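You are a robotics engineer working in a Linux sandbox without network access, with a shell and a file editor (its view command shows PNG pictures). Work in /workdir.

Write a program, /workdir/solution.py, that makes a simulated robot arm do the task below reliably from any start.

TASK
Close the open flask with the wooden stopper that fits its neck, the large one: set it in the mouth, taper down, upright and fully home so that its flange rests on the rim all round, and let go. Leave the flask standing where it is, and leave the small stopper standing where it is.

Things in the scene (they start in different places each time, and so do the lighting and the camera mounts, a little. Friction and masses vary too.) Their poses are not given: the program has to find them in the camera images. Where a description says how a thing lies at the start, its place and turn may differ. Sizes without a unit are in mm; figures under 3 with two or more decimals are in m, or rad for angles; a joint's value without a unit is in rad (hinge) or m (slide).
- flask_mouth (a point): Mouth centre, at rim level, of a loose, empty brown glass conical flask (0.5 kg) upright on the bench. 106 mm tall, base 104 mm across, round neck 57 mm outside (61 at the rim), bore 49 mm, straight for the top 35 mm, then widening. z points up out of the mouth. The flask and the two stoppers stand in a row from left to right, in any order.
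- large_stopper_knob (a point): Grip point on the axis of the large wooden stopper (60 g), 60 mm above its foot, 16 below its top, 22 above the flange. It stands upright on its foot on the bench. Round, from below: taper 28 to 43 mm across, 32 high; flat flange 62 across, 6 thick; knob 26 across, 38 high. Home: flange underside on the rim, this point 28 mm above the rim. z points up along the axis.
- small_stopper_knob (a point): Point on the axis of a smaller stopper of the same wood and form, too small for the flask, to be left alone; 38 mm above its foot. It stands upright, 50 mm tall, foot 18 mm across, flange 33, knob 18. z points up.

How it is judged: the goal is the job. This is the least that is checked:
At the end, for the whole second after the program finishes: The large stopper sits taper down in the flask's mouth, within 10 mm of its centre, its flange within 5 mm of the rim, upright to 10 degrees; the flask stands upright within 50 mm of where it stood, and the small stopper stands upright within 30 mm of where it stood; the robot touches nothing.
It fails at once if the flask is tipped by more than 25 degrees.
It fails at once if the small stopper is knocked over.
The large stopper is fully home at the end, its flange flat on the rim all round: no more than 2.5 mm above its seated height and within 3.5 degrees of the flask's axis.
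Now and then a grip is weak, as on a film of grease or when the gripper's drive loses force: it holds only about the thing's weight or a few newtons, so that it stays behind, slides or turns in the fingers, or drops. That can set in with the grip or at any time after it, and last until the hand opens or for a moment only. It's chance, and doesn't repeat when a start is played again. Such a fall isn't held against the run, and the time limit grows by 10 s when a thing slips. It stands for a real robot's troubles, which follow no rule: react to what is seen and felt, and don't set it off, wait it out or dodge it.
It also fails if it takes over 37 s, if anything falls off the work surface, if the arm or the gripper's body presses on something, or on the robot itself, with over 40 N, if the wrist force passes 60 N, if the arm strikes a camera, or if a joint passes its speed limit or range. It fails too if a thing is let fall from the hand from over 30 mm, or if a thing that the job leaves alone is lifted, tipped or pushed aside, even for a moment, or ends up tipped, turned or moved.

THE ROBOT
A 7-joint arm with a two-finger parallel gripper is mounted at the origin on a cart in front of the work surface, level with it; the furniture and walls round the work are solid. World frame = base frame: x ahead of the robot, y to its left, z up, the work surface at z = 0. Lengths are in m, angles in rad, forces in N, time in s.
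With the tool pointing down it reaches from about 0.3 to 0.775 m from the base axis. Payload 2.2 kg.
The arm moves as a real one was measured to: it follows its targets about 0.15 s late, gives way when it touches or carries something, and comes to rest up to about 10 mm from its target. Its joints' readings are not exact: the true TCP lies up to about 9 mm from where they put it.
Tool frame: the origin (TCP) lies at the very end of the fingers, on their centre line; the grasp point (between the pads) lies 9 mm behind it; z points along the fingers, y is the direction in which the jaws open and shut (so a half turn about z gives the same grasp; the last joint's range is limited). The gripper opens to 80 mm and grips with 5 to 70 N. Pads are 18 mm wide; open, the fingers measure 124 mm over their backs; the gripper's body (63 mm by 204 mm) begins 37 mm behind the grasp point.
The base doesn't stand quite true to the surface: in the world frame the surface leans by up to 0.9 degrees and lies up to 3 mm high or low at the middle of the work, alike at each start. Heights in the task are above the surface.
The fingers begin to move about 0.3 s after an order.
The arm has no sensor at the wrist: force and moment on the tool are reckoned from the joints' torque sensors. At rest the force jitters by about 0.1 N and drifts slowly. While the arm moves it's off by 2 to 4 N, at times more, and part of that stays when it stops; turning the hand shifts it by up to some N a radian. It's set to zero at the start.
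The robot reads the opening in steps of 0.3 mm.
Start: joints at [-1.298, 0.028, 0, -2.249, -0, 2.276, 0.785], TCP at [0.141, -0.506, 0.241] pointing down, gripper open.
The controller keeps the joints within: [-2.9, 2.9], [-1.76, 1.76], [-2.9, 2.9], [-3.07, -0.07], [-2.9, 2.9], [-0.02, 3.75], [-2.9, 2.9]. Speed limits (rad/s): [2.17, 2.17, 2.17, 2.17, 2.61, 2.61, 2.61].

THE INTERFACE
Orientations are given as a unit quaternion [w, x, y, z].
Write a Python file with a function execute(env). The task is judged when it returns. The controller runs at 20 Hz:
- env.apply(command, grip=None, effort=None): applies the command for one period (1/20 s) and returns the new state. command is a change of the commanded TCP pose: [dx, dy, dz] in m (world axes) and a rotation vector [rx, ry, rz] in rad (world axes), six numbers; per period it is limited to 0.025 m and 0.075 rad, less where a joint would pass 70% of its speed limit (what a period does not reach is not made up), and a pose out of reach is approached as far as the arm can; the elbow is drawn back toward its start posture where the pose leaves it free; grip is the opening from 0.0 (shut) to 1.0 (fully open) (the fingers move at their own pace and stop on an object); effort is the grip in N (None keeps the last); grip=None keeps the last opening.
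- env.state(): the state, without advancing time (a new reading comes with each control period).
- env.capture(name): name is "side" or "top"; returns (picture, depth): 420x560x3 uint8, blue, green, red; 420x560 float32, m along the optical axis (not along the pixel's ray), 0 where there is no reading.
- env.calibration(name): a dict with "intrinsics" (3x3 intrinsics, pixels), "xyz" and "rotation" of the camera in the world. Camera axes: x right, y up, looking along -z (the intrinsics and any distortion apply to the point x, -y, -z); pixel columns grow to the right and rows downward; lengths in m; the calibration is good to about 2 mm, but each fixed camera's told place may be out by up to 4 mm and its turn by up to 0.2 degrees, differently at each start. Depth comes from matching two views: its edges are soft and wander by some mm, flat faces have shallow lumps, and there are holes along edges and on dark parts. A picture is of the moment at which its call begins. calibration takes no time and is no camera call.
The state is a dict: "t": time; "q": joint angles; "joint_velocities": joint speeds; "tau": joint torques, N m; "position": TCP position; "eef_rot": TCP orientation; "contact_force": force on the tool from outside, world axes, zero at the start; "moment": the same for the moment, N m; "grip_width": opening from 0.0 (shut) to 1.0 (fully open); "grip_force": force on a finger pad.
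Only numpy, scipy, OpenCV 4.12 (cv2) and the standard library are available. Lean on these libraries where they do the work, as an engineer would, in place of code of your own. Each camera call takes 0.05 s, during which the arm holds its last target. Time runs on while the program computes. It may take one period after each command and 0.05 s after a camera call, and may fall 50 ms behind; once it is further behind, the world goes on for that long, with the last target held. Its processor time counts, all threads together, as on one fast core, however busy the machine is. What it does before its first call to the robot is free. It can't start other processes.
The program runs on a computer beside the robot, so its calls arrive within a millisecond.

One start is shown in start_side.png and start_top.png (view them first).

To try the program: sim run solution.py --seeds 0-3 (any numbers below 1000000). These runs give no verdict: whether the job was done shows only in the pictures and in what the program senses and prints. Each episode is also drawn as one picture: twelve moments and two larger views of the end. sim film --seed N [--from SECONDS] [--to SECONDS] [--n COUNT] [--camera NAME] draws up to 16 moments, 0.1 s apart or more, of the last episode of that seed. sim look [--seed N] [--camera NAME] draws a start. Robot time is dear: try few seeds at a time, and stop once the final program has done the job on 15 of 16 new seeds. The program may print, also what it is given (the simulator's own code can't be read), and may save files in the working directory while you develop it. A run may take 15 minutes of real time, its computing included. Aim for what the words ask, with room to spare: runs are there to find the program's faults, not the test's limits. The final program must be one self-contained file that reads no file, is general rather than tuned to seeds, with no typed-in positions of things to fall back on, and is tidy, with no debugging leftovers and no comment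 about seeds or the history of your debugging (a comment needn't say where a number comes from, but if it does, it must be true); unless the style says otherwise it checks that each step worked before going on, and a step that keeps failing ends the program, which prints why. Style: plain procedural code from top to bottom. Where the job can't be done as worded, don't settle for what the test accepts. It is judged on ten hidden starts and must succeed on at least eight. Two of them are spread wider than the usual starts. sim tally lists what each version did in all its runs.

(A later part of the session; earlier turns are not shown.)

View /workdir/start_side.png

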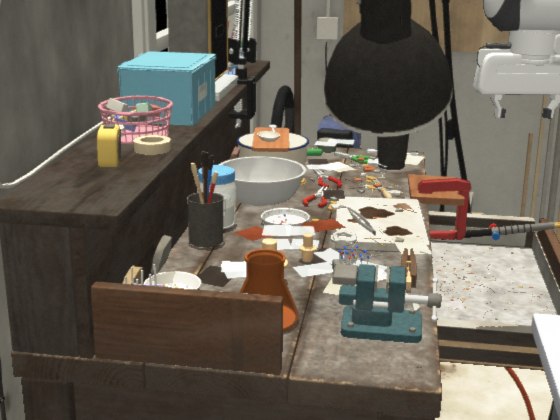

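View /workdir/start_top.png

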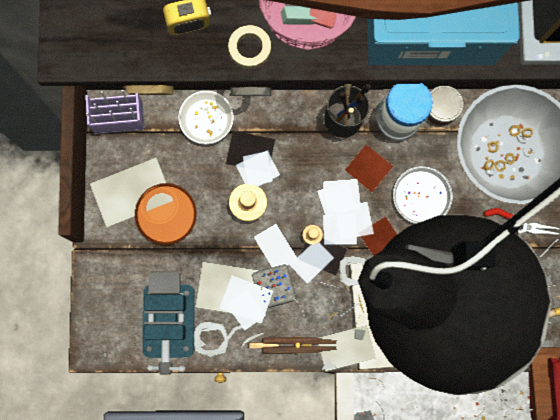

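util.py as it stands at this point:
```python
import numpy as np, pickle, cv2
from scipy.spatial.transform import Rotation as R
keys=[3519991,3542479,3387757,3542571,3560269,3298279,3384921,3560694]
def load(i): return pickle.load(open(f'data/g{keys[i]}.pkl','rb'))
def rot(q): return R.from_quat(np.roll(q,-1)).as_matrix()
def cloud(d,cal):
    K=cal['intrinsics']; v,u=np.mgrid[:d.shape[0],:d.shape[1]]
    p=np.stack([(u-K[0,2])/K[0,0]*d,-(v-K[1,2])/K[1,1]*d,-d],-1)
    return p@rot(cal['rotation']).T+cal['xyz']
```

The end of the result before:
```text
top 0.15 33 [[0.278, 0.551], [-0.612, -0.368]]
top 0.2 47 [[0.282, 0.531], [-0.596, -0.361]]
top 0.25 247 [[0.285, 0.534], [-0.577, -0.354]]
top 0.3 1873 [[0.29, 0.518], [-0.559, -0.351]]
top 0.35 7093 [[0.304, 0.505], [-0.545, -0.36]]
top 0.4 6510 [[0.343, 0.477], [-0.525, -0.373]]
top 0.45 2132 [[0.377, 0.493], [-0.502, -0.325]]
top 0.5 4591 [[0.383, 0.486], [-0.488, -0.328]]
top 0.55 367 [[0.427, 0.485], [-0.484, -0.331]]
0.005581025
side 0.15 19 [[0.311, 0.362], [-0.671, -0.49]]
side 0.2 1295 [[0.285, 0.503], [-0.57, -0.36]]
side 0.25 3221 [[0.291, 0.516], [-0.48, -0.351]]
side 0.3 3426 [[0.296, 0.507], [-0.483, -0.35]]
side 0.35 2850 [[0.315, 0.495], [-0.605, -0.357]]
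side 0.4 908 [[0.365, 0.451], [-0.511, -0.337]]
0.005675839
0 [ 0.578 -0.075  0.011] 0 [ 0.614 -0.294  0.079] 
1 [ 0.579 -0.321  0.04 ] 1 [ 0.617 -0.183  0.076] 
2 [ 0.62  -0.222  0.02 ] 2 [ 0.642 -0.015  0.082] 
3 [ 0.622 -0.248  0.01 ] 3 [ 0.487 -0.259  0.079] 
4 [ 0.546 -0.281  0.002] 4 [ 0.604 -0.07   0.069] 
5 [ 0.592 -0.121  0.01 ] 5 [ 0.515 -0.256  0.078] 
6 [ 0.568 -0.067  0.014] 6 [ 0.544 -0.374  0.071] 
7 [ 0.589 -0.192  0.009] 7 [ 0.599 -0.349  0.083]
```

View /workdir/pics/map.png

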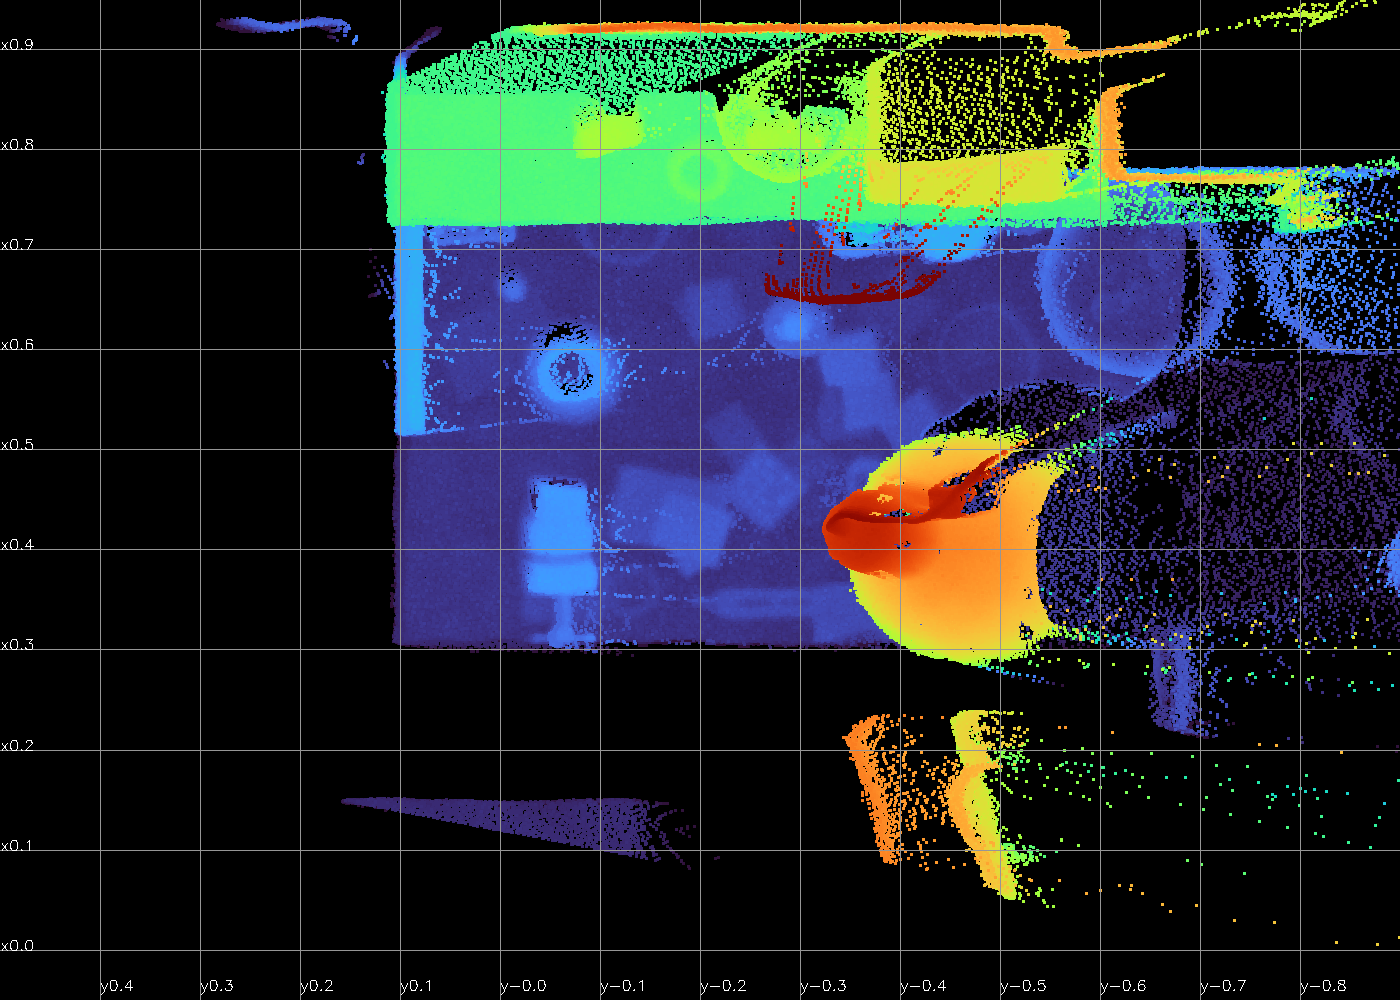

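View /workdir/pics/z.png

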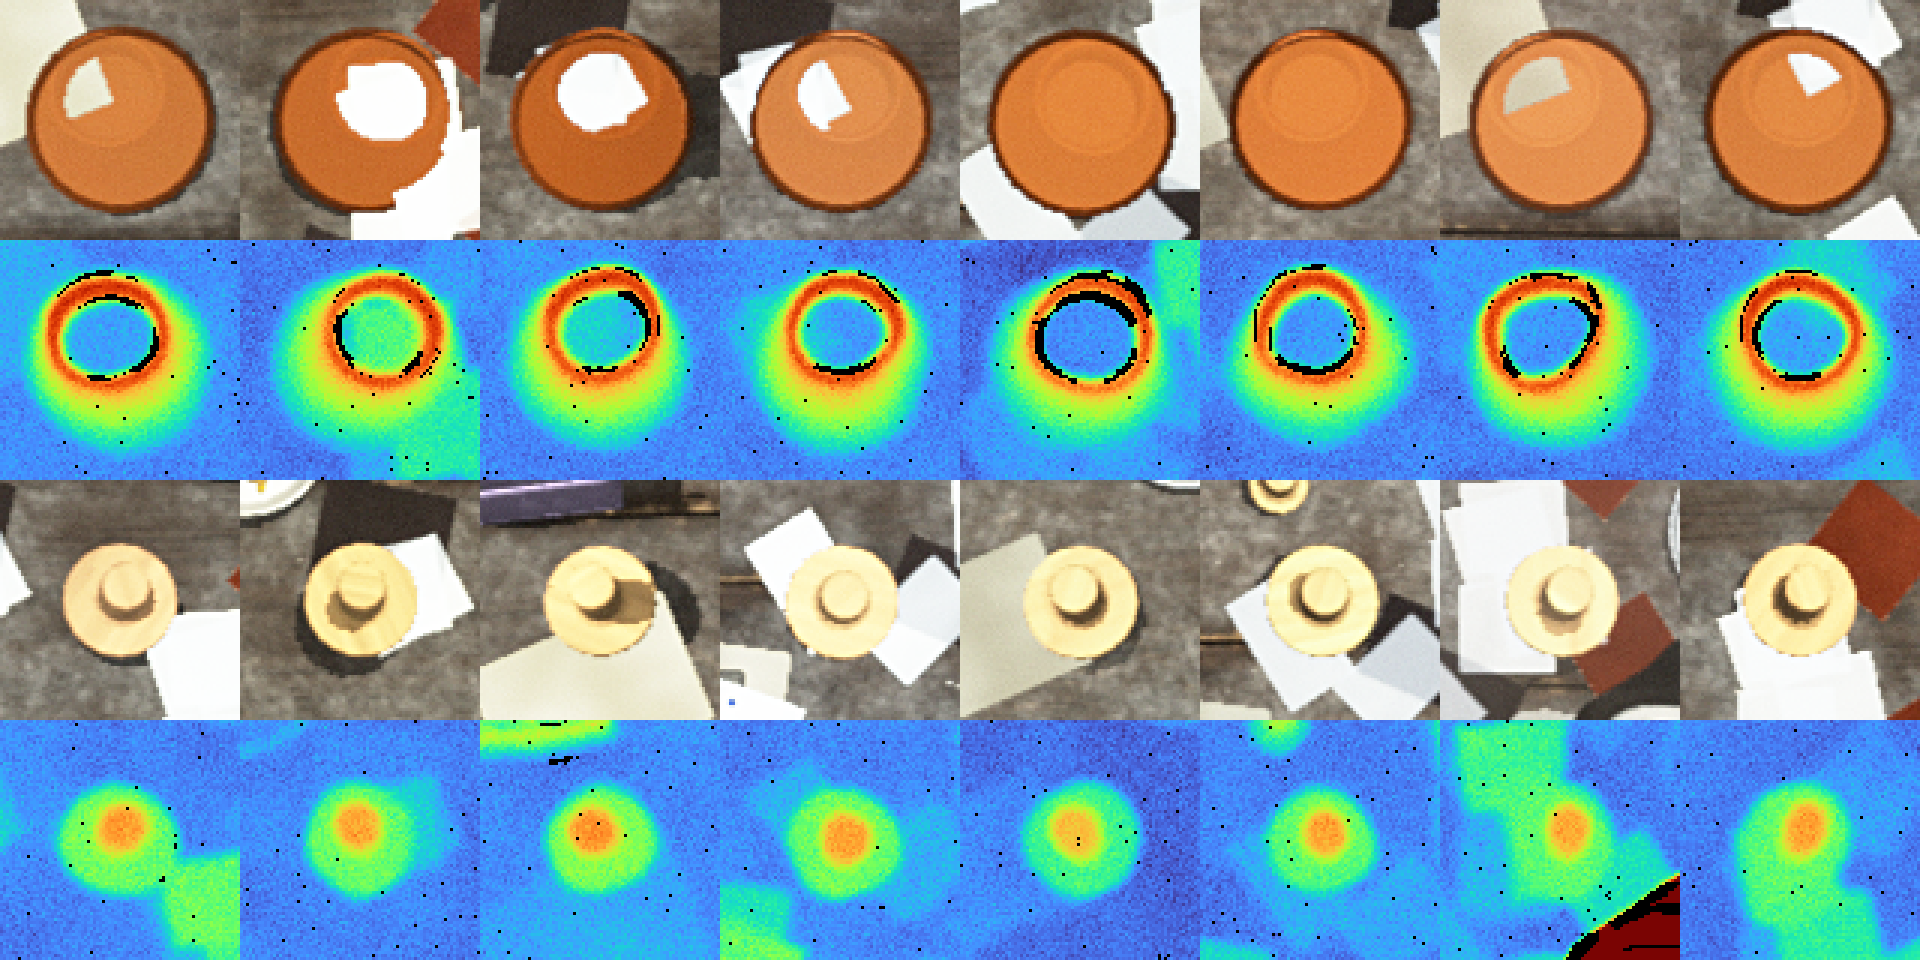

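```bash
cd /workdir; cat > exp1.py <<'E'
import numpy as np, pickle
from scipy.spatial.transform import Rotation as R
def ori(yaw,tilt): return R.from_euler('ZY',[yaw,tilt])*R.from_euler('x',np.pi)
def execute(env):
    s=env.state(); log=[]; shots=[]
    cp=s['position'].copy(); cr=R.from_quat(np.roll(s['eef_rot'],-1))
    def step(p,r,g=None):
        nonlocal cp,cr
        s=env.apply(np.r_[p-cp,(r*cr.inv()).as_rotvec()],g); cp=p.copy(); cr=r
        log.append((cp,cr.as_quat(),s)); return s
    def move(p,r,T,g=None):
        p0,r0=cp,cr; p=np.array(p); n=int(T*20); rv=(r*r0.inv()).as_rotvec()
        for i in range(1,n+1):
            a=(1-np.cos(np.pi*i/n))/2
            step(p0+a*(p-p0),R.from_rotvec(a*rv)*r0,g)
    def shot():
        for _ in range(14): s=step(cp,cr)
        shots.append((s,env.capture('top'),env.capture('side')))
        print(round(s['t'],2),'err',((s['position']-cp)*1e3).round(1),np.degrees((R.from_quat(np.roll(s['eef_rot'],-1))*cr.inv()).as_rotvec()).round(2),s['q'].round(2),s['contact_force'].round(1))
    shot()
    move([.16,-.31,.24],ori(-1.1,0),1.0)
    move([.33,-.12,.24],ori(-.3,0),1.2)
    move([.53,-.15,.2],ori(0,0),1.0,.7); shot()
    move([.53,-.15,.2],ori(.8,0),1.0); shot()
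    move([.53,-.15,.2],ori(.8,-.5),1.0); shot()
    move([.53,-.15,.2],ori(-.8,-.5),2.0); shot()
    move([.53,-.15,.2],ori(-1.57,-.5),1.2); shot()
    move([.56,-.28,.16],ori(-1.57,-.5),1.0); shot()
    move([.56,-.02,.18],ori(-1.57,-.5),1.4); shot()
    move([.56,-.02,.2],ori(-1.57,0),1.0); shot()
    move([.6,-.05,.18],ori(0,0),2.0); shot()
    move([.6,-.22,.16],ori(0,0),1.0); shot()
    pickle.dump((log,shots,{c:env.calibration(c) for c in('top','side')}),open('data/exp1.pkl','wb'))
E
sim run exp1.py --seeds 5; cat > v.py <<'E'
from util import *
log,shots,cal=pickle.load(open('data/exp1.pkl','rb'))
rows=[]
for c,k in(('top',1),('side',2)):
    ims=[]
    for sh in shots[1:]:
        s=sh[0]; K=cal[c]['intrinsics']; p=(s['position']-cal[c]['xyz'])@rot(cal[c]['rotation'])
        u,v=K[0,2]+K[0,0]*p[0]/-p[2],K[1,2]+K[1,1]*p[1]/p[2]
        im=cv2.getRectSubPix(sh[k][0],(190,190),(round(u)+.5,round(v)+.5-(30 if k==2 else -30))); im=cv2.resize(im,None,fx=2,fy=2,interpolation=cv2.INTER_CUBIC)
        cv2.circle(im,(189,189+(60 if k==2 else -60)),2,(0,0,255),-1); ims.append(im)
    rows+= [np.hstack(ims[:5]),np.hstack(ims[5:])]
cv2.imwrite('pics/z.png',np.vstack(rows))
E
python3 v.py; ls pics
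```

View /workdir/pics/z.png

```text
seed 5: ran (24.9 s)
  peaks (forces smoothed over 0.04 s; joint_speed as a share of its limit): {'wrist_N': 1.5, 'joint_speed': 0.71}
  printed:
    0.7 err [ 0. -0.  0.] [-0. -0. -0.] [-1.3   0.03  0.   -2.25  0.    2.28  0.79] [-0.2  0.1  0. ]
    4.7 err [ 0.9  0.3 -3. ] [ 0.27 -0.95 -0.99] [-0.49  0.17  0.21 -2.2  -0.04  2.38  0.55] [-0.5 -2.6  1.2]
    6.5 err [ 1.1 -0.9 -3.2] [-0.16 -0.85 -0.78] [-0.44  0.17  0.17 -2.2  -0.04  2.38 -0.25] [ 0.4 -2.   0.2]
    8.3 err [ 1.4 -1.4 -4. ] [0.46 1.32 0.32] [-0.52  0.14  0.16 -2.29  0.74  2.47 -0.96] [-1.3 -4.  -1.2]
    11.1 err [ 0.9 -2.  -4.3] [ 0.13  0.58 19.96] [ 0.07  0.09 -0.4  -2.51 -0.46  3.08  1.37] [-0.9 -0.8 -0.7]
    13.1 err [-2.4 -1.5  1.1] [ 0.27  0.16 20.8 ] [ 0.1   0.1  -0.32 -2.35 -0.79  2.59  2.43] [-0.1  0.8 -1.3]
    14.9 err [-5.7 -2.5  1.5] [-0.29  1.39 18.56] [-0.13  0.35 -0.31 -2.15 -0.71  2.72  2.23] [-1.2  1.1 -0.7]
    17.1 err [ 2.1 -2.1 -4.6] [ 0.5   0.4  20.67] [ 0.21  0.22 -0.16 -2.24 -0.74  2.47  2.63] [-0.   0.2 -0.1]
    18.9 err [ 1.7 -4.1 -3.4] [-0.35 -7.48 16.77] [-0.    0.15 -0.04 -2.26  0.04  2.54  1.98] [ 0.5 -1.2  0.3]
    21.7 err [-1.3 -1.5  1.4] [ 8.9  -0.68 16.09] [-0.23  0.34  0.11 -1.98  0.15  2.29  0.28] [ 0.  -2.9  0.7]
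    23.5 err [-0.8 -1.8  1.3] [ 8.75 -0.63 16.11] [-0.42  0.49  0.03 -1.79  0.15  2.21  0.02] [-0.9 -3.4  0.2]
seed 5 drawn, picture: /workdir/pics/film_9_5.png
1 run
all_side.png
all_top.png
film_9_5.png
map.png
z.png
```

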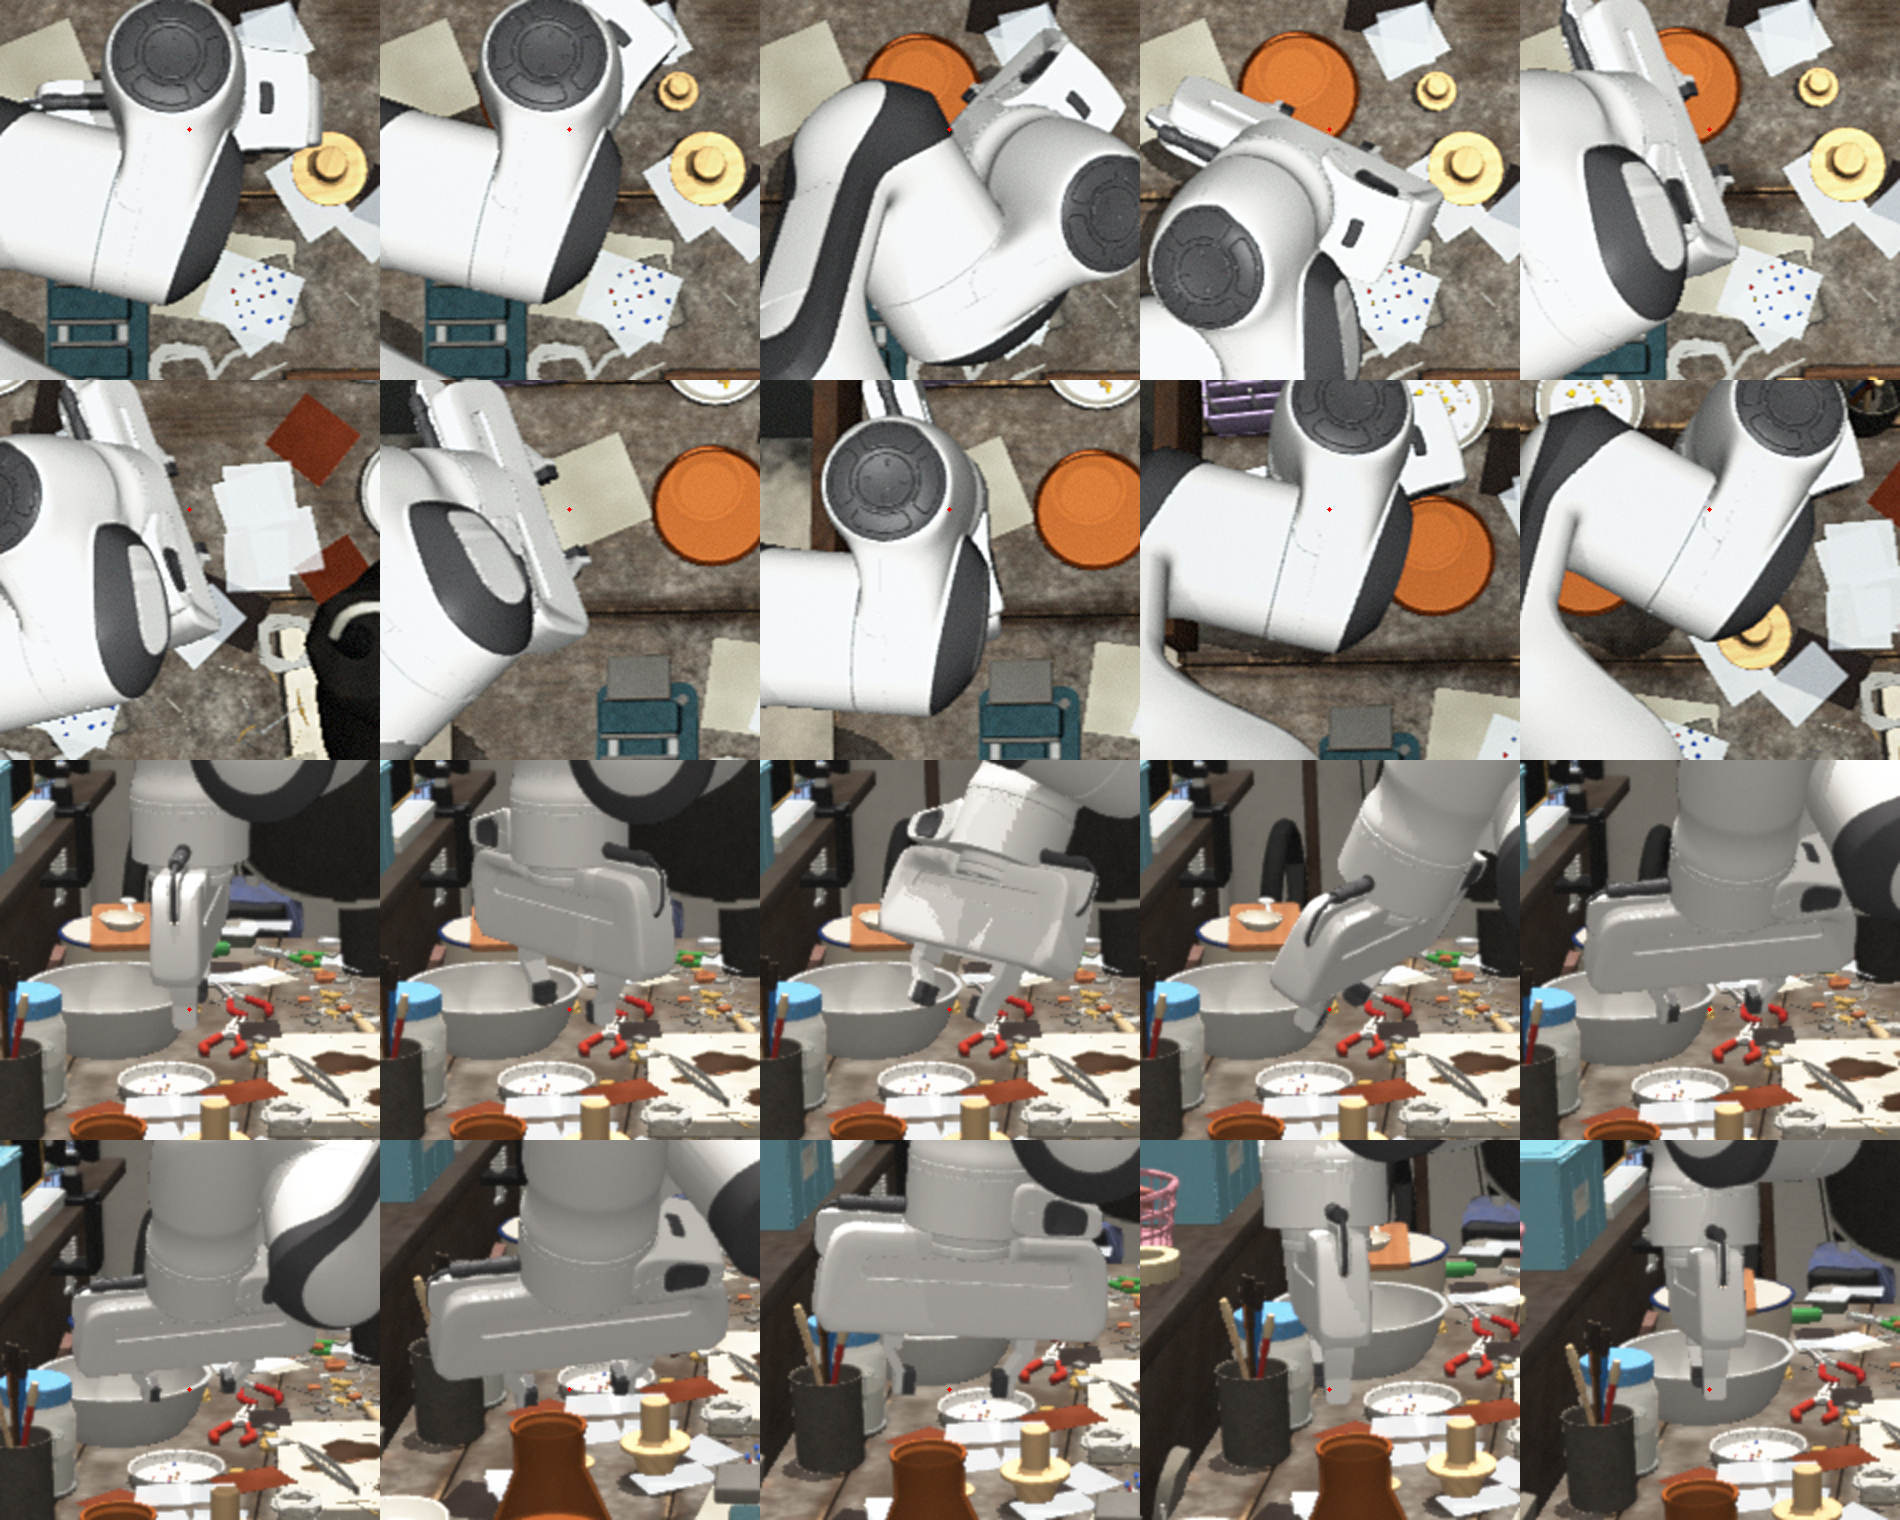

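```bash
cd /workdir; cat >> util.py <<'E'
DH=[(0,.333,0),(0,0,-np.pi/2),(0,.316,np.pi/2),(.0825,0,np.pi/2),(-.0825,.384,-np.pi/2),(0,0,np.pi/2),(.088,0,np.pi/2)]
def fk(q):
    T=np.eye(4); out=[]
    for (a,d,al),t in zip(DH+[(0,.107+.1124,0)],list(q)+[-np.pi/4]):
        ca,sa,c,s=np.cos(al),np.sin(al),np.cos(t),np.sin(t)
        T=T@np.array([[c,-s,0,a],[s*ca,c*ca,-sa,-sa*d],[s*sa,c*sa,ca,ca*d],[0,0,0,1]]); out.append(T)
    return np.array(out)
def jac(F):
    return np.vstack([np.cross(F[:7,:3,2],F[7,:3,3]-F[:7,:3,3]).T,F[:7,:3,2].T])
E
cat > v.py <<'E'
from util import *
np.set_printoptions(suppress=True,linewidth=200)
log,shots,cal=pickle.load(open('data/exp1.pkl','rb'))
q0=np.array([-1.298, 0.028, 0, -2.249, -0, 2.276, 0.785])
for s,_,_ in shots:
    F=fk(s['q']); n=np.linalg.svd(jac(F))[2][-1]; n*=np.sign(n[0])
    print(((F[7,:3,3]-s['position'])*1e3).round(2),R.from_matrix(F[7,:3,:3]@rot(s['eef_rot']).T).magnitude().round(4),'null resid',(n@(s['q']-q0)).round(3),n.round(2),'elbow',F[3,:3,3].round(2))
for cp,cq,s in log[50:100:2]: print(round(s['t'],2),((s['position']-cp)*1e3).round(1),s['q'].round(3),s['contact_force'].round(1),round(s['grip_width'],2))
# lumps
out=[]
for i in (0,1,2):
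    d=load(i); D=np.array([x[1] for x in d['side']]); D[D==0]=np.nan; dp=np.nan_to_num(np.nanmean(D,0)); P=cloud(dp,d['side_cal'])
    m=(abs(P[...,1]-.1)<.02)&(P[...,2]>.01)&(P[...,2]<.1)&(P[...,0]>.54)&(P[...,0]<.72)
    y=np.median(P[m,1]); print('board y',y,P[m,1].std(),np.nanstd((D[0]-D[1])[m])/1.414)
    a=cv2.applyColorMap(np.clip((cv2.blur(P[...,1],(3,3))-y)/.01*128+128,0,255).astype('u1'),cv2.COLORMAP_TURBO)[250:400,:450]
    D=np.array([x[1] for x in d['top']]); D[D==0]=np.nan; dp=np.nan_to_num(np.nanmean(D,0)); P=cloud(dp,d['top_cal'])
    b=cv2.applyColorMap(np.clip((cv2.blur(P[...,2],(3,3)))/.01*128+128,0,255).astype('u1'),cv2.COLORMAP_TURBO)[60:400,50:500]
    out.append(np.vstack([a,b]))
cv2.imwrite('pics/z.png',np.hstack(out))
E
python3 -W ignore v.py
```

View /workdir/pics/z.png

View /workdir/pics/film_9_5.png

```text
Traceback (most recent call last):
  File "/workdir/v.py", line 7, in <module>
    print(((F[7,:3,3]-s['position'])*1e3).round(2),R.from_matrix(F[7,:3,:3]@rot(s['eef_rot']).T).magnitude().round(4),'null resid',(n@(s['q']-q0)).round(3),n.round(2),'elbow',F[3,:3,3].round(2))
                                                   ^^^^^^^^^^^^^^^^^^^^^^^^^^^^^^^^^^^^^^^^^^^^^^^^^^^^^^^^^^^^^^^
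AttributeError: 'float' object has no attribute 'round'
```

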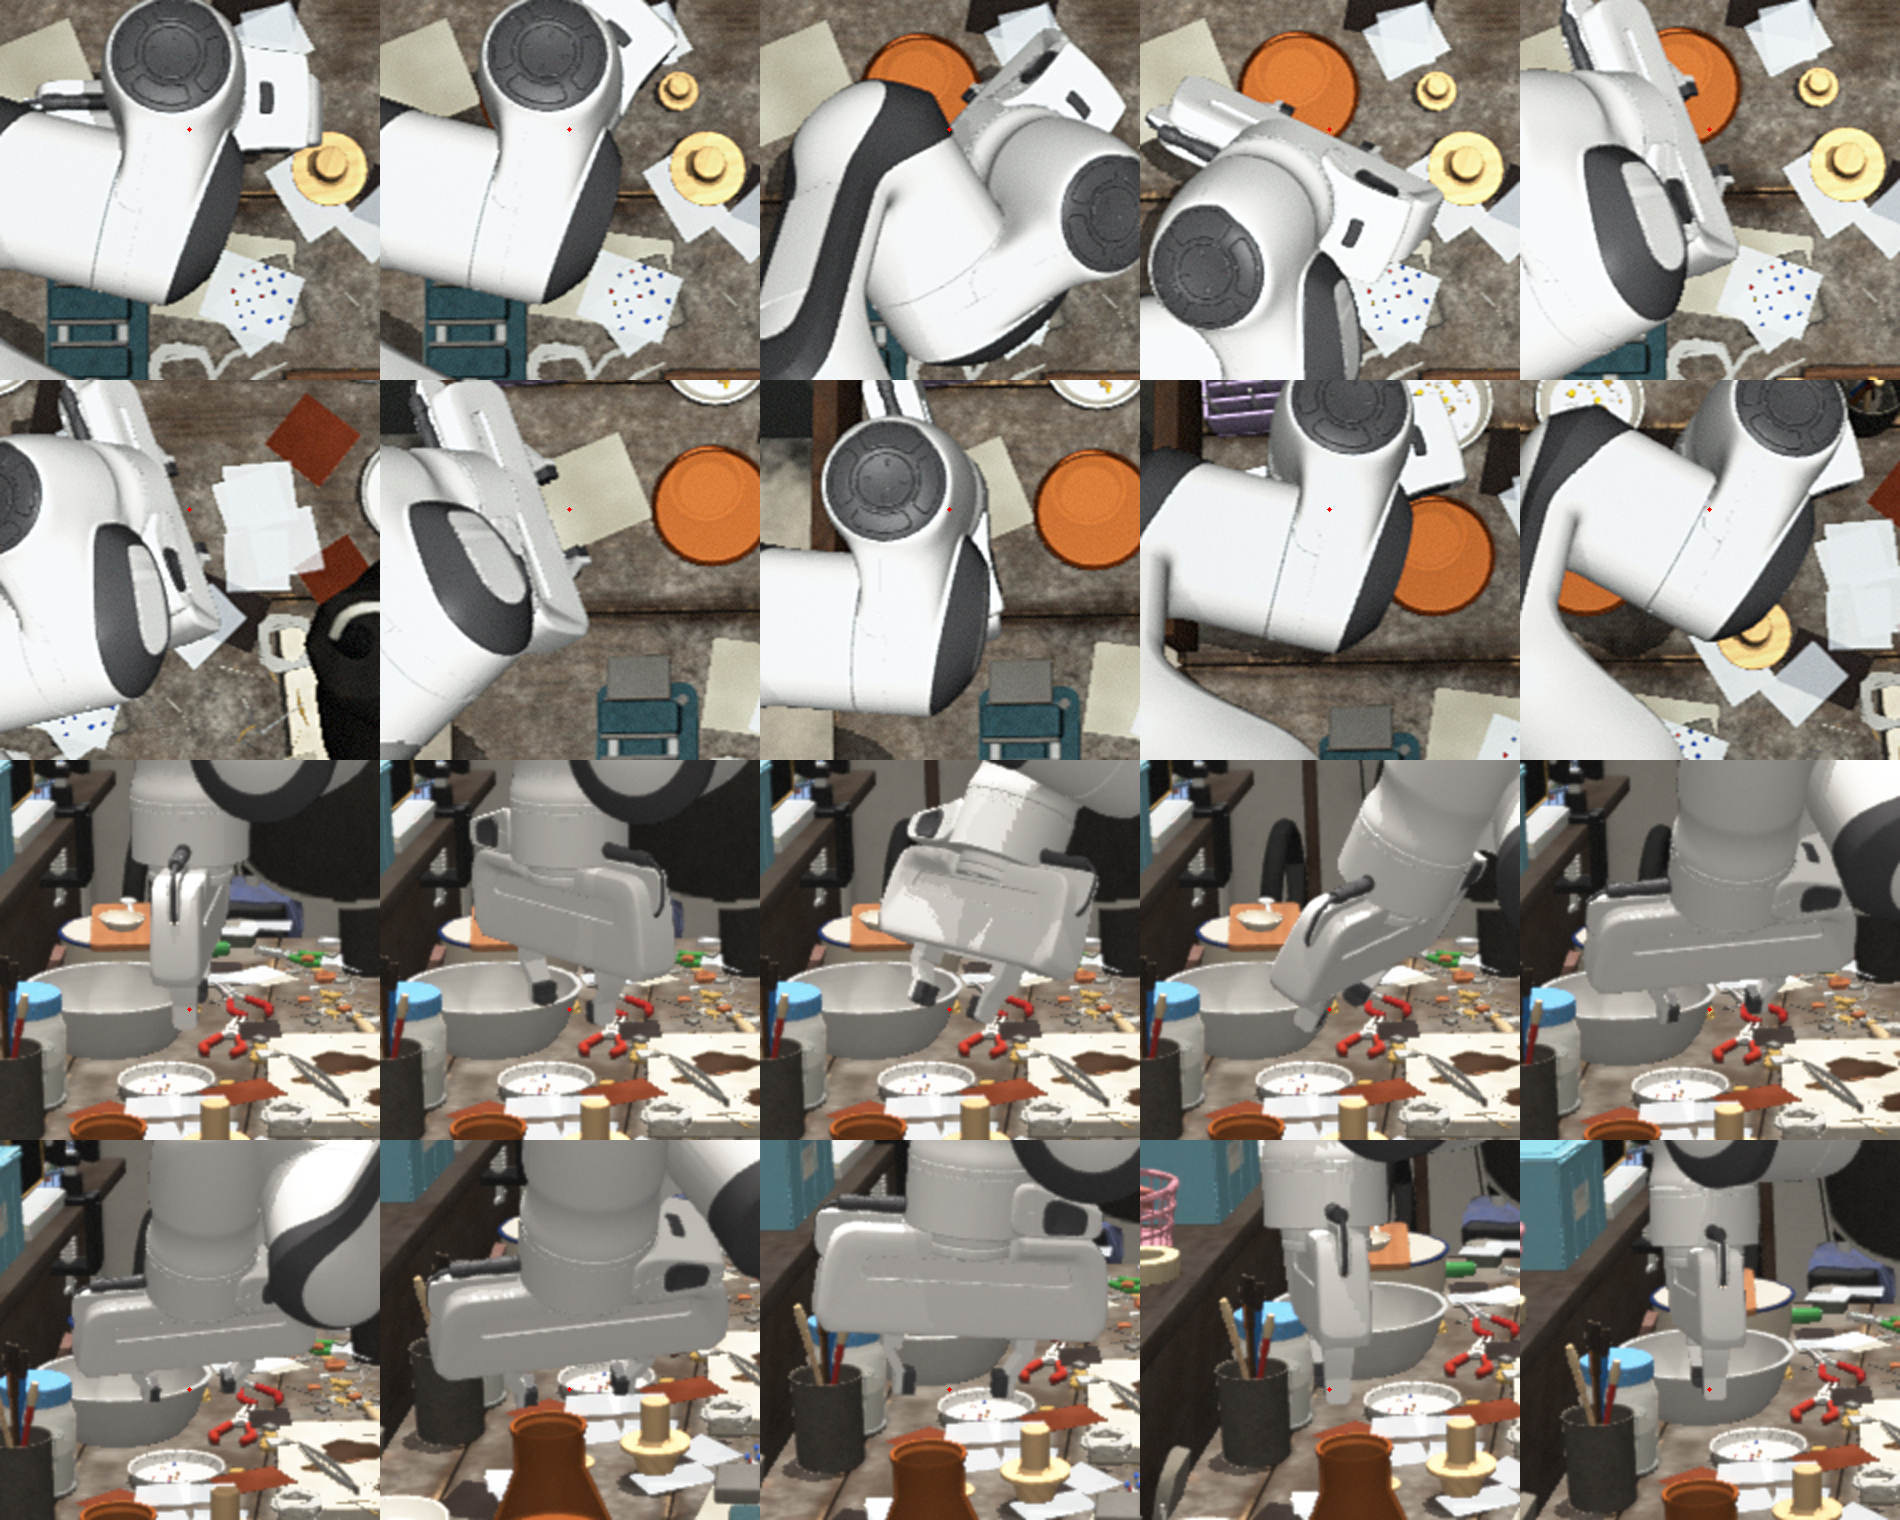

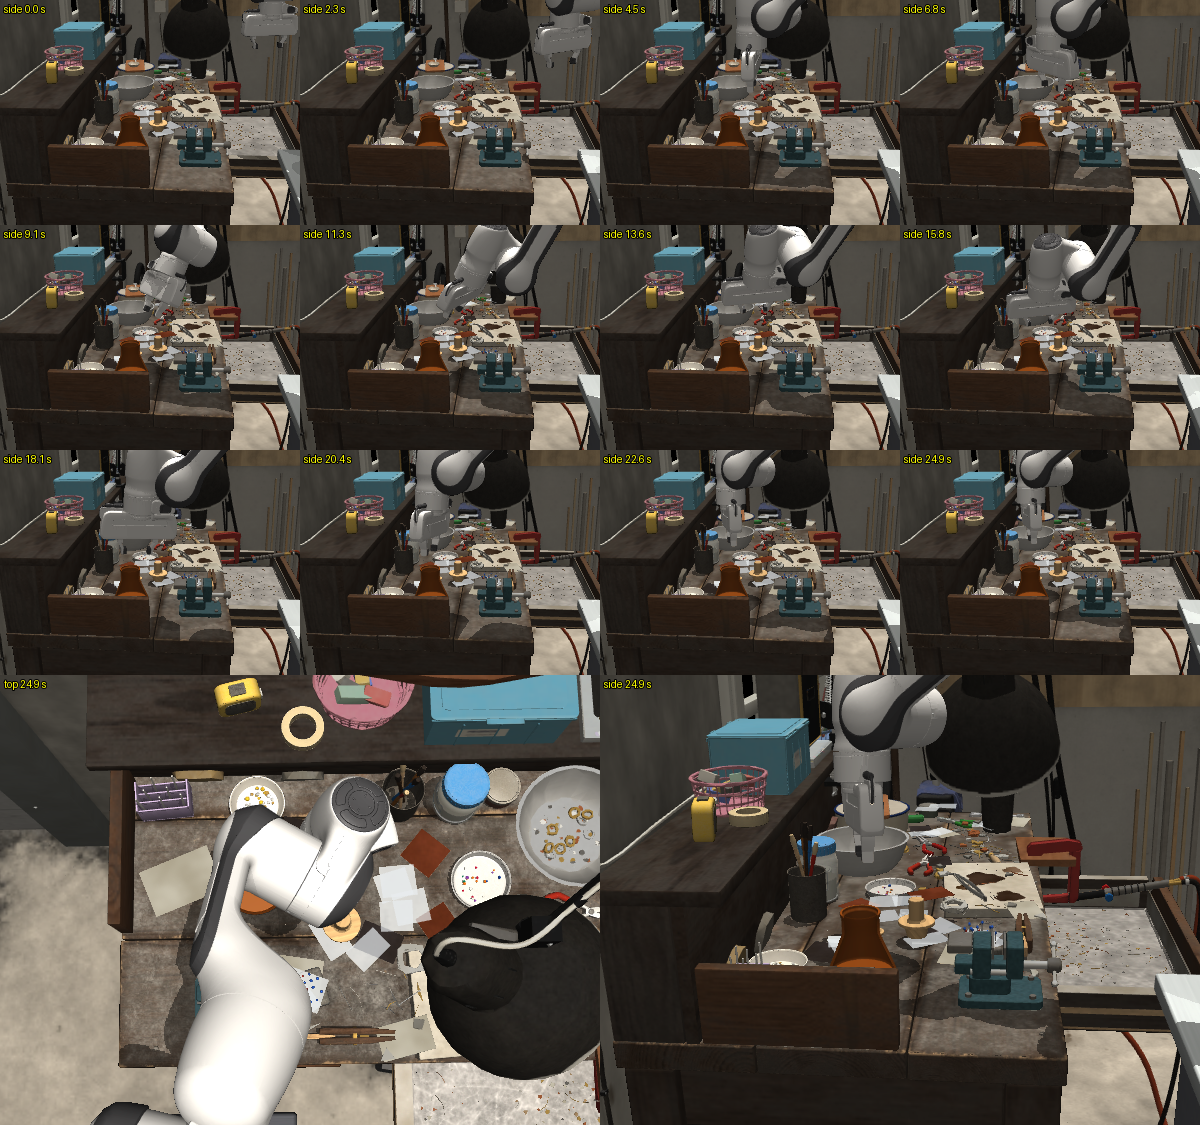

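```bash
cd /workdir; sed -i 's/magnitude().round(4)/magnitude()/' v.py; python3 -W ignore v.py
```

View /workdir/pics/z.png

```text
[-0.   0.  -0.2] 1.1567065768725456e-06 null resid -0.0 [ 0.71 -0.   -0.71  0.    0.02 -0.   -0.02] elbow [ 0.02 -0.09  0.65]
[ 0.   0.  -0.2] 1.156706576911296e-06 null resid 0.426 [ 0.69 -0.03 -0.7  -0.    0.17  0.   -0.12] elbow [ 0.12 -0.05  0.63]
[ 0.  -0.  -0.2] 1.156706577092134e-06 null resid 0.587 [ 0.69 -0.02 -0.7  -0.    0.17  0.   -0.12] elbow [ 0.13 -0.04  0.63]
[ 0.06  0.07 -0.18] 1.156706577154456e-06 null resid 0.643 [ 0.69 -0.01 -0.7   0.01  0.13 -0.06 -0.08] elbow [ 0.12 -0.05  0.63]
[ 0.08 -0.04 -0.18] 1.1567065773873574e-06 null resid 0.911 [ 0.67  0.02 -0.62 -0.03  0.32  0.03 -0.25] elbow [ 0.11 -0.02  0.64]
[ 0.03 -0.09 -0.18] 1.1567065771922122e-06 null resid 1.037 [ 0.7   0.02 -0.7  -0.01  0.1   0.05 -0.06] elbow [ 0.11 -0.02  0.64]
[ 0.03 -0.09 -0.18] 1.156706577545132e-06 null resid 0.359 [ 0.61  0.06 -0.63 -0.04  0.38  0.13 -0.24] elbow [ 0.18 -0.05  0.6 ]
[ 0.03 -0.09 -0.18] 1.156706577231088e-06 null resid 0.793 [ 0.68  0.02 -0.69 -0.02  0.19  0.09 -0.12] elbow [0.15 0.02 0.62]
[ 0.03  0.   -0.2 ] 1.1567065770497593e-06 null resid 0.782 [ 0.69  0.   -0.69  0.    0.18 -0.   -0.13] elbow [ 0.13 -0.    0.63]
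[-0.    0.03 -0.2 ] 1.1567065770838538e-06 null resid 0.747 [ 0.64 -0.02 -0.68  0.01  0.3  -0.03 -0.2 ] elbow [ 0.18 -0.03  0.6 ]
[-0.    0.03 -0.2 ] 1.1567065771574746e-06 null resid 0.749 [ 0.59 -0.01 -0.66  0.01  0.39 -0.04 -0.24] elbow [ 0.2  -0.09  0.57]
2.65 [-25.4 -36.6  -2.6] [-0.817 -0.574  0.221 -2.841  0.133  2.269  0.705] [-0.1 -2.7  1. ] 1.0
2.75 [-23.9 -29.1  -2.5] [-0.75  -0.575  0.247 -2.838  0.15   2.269  0.688] [-0.5 -1.  -0.7] 1.0
2.85 [-20.8 -20.8  -0.5] [-0.694 -0.574  0.268 -2.831  0.16   2.269  0.671] [-0.2 -1.1 -0.8] 1.0
2.95 [-15.5 -11.9   1.8] [-0.652 -0.569  0.281 -2.821  0.164  2.269  0.656] [-0.6 -0.   0.1] 1.0
3.05 [-10.3  -3.1   2.7] [-0.623 -0.559  0.284 -2.81   0.164  2.269  0.645] [-0.7 -1.7 -0.7] 1.0
3.15 [-16.5   2.    3.8] [-0.612 -0.546  0.284 -2.803  0.164  2.269  0.636] [-0.7 -2.2  0.4] 1.0
3.25 [-30.7   4.8   7. ] [-0.61  -0.53   0.284 -2.792  0.164  2.273  0.627] [-3.4 -1.1  0.2] 1.0
3.35 [-44.6   7.5  12.6] [-0.606 -0.496  0.284 -2.768  0.162  2.292  0.617] [-2.6 -1.8  0.8] 0.97
3.45 [-55.1   9.9  18.6] [-0.598 -0.435  0.284 -2.723  0.148  2.32   0.611] [-3.2 -1.7 -0.1] 0.87
3.55 [-60.4  11.5  22.5] [-0.589 -0.347  0.284 -2.657  0.12   2.349  0.608] [-2.  -1.9  0.6] 0.75
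3.65 [-59.8  11.9  23.1] [-0.581 -0.238  0.284 -2.572  0.084  2.37   0.604] [-1.5 -1.1  0.2] 0.71
3.75 [-53.2  11.2  20.2] [-0.574 -0.124  0.284 -2.476  0.045  2.381  0.598] [-2.5 -2.6  1.3] 0.7
3.85 [-41.9   9.4  14.6] [-0.566 -0.018  0.282 -2.381  0.011  2.382  0.59 ] [-1.7 -2.2  0.7] 0.7
3.95 [-26.5   6.4   7.9] [-0.556  0.07   0.276 -2.3   -0.015  2.382  0.579] [-1.5 -1.9 -0. ] 0.7
4.05 [-10.4   3.1   1.2] [-0.544  0.13   0.268 -2.242 -0.032  2.382  0.569] [ 0.3 -1.8  0.3] 0.7
4.15 [-1.8  1.2 -2.8] [-0.534  0.161  0.258 -2.213 -0.038  2.382  0.562] [ 0.  -2.3 -0.9] 0.7
4.25 [ 0.3  0.7 -3.2] [-0.524  0.167  0.249 -2.206 -0.038  2.382  0.557] [-2.1 -2.   0.4] 0.7
4.35 [ 0.9  0.7 -2.8] [-0.516  0.167  0.241 -2.204 -0.038  2.381  0.555] [-1.5 -1.8  0.6] 0.7
4.45 [ 1.   0.8 -2.8] [-0.507  0.167  0.233 -2.203 -0.038  2.381  0.554] [-1.  -1.7  1.3] 0.7
4.55 [ 1.   0.6 -2.9] [-0.5    0.167  0.225 -2.203 -0.038  2.381  0.553] [-0.7 -2.3  0.9] 0.7
4.65 [ 0.9  0.4 -3. ] [-0.492  0.167  0.218 -2.203 -0.038  2.381  0.553] [-0.6 -2.3  0.9] 0.7
4.85 [ 0.9  0.1 -3.2] [-0.479  0.167  0.204 -2.203 -0.038  2.381  0.552] [-0.3 -2.3  0.5] 0.7
4.95 [ 1.   0.1 -3.1] [-0.475  0.167  0.201 -2.203 -0.038  2.381  0.55 ] [-1.  -1.8  0.7] 0.7
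5.05 [ 1.   0.1 -3.2] [-0.471  0.167  0.197 -2.203 -0.038  2.381  0.531] [-1.  -0.7  0.6] 0.7
5.15 [ 1.  -0.  -3.2] [-0.469  0.167  0.194 -2.203 -0.038  2.381  0.484] [-0.9 -1.6  1.5] 0.7
board y 0.09917380043804719 0.0012370494589525648 0.0020234876
board y 0.09313447611558101 0.001252056203060736 0.002099857
board y 0.10053798819049076 0.0012496783569901702 0.0021052207
```

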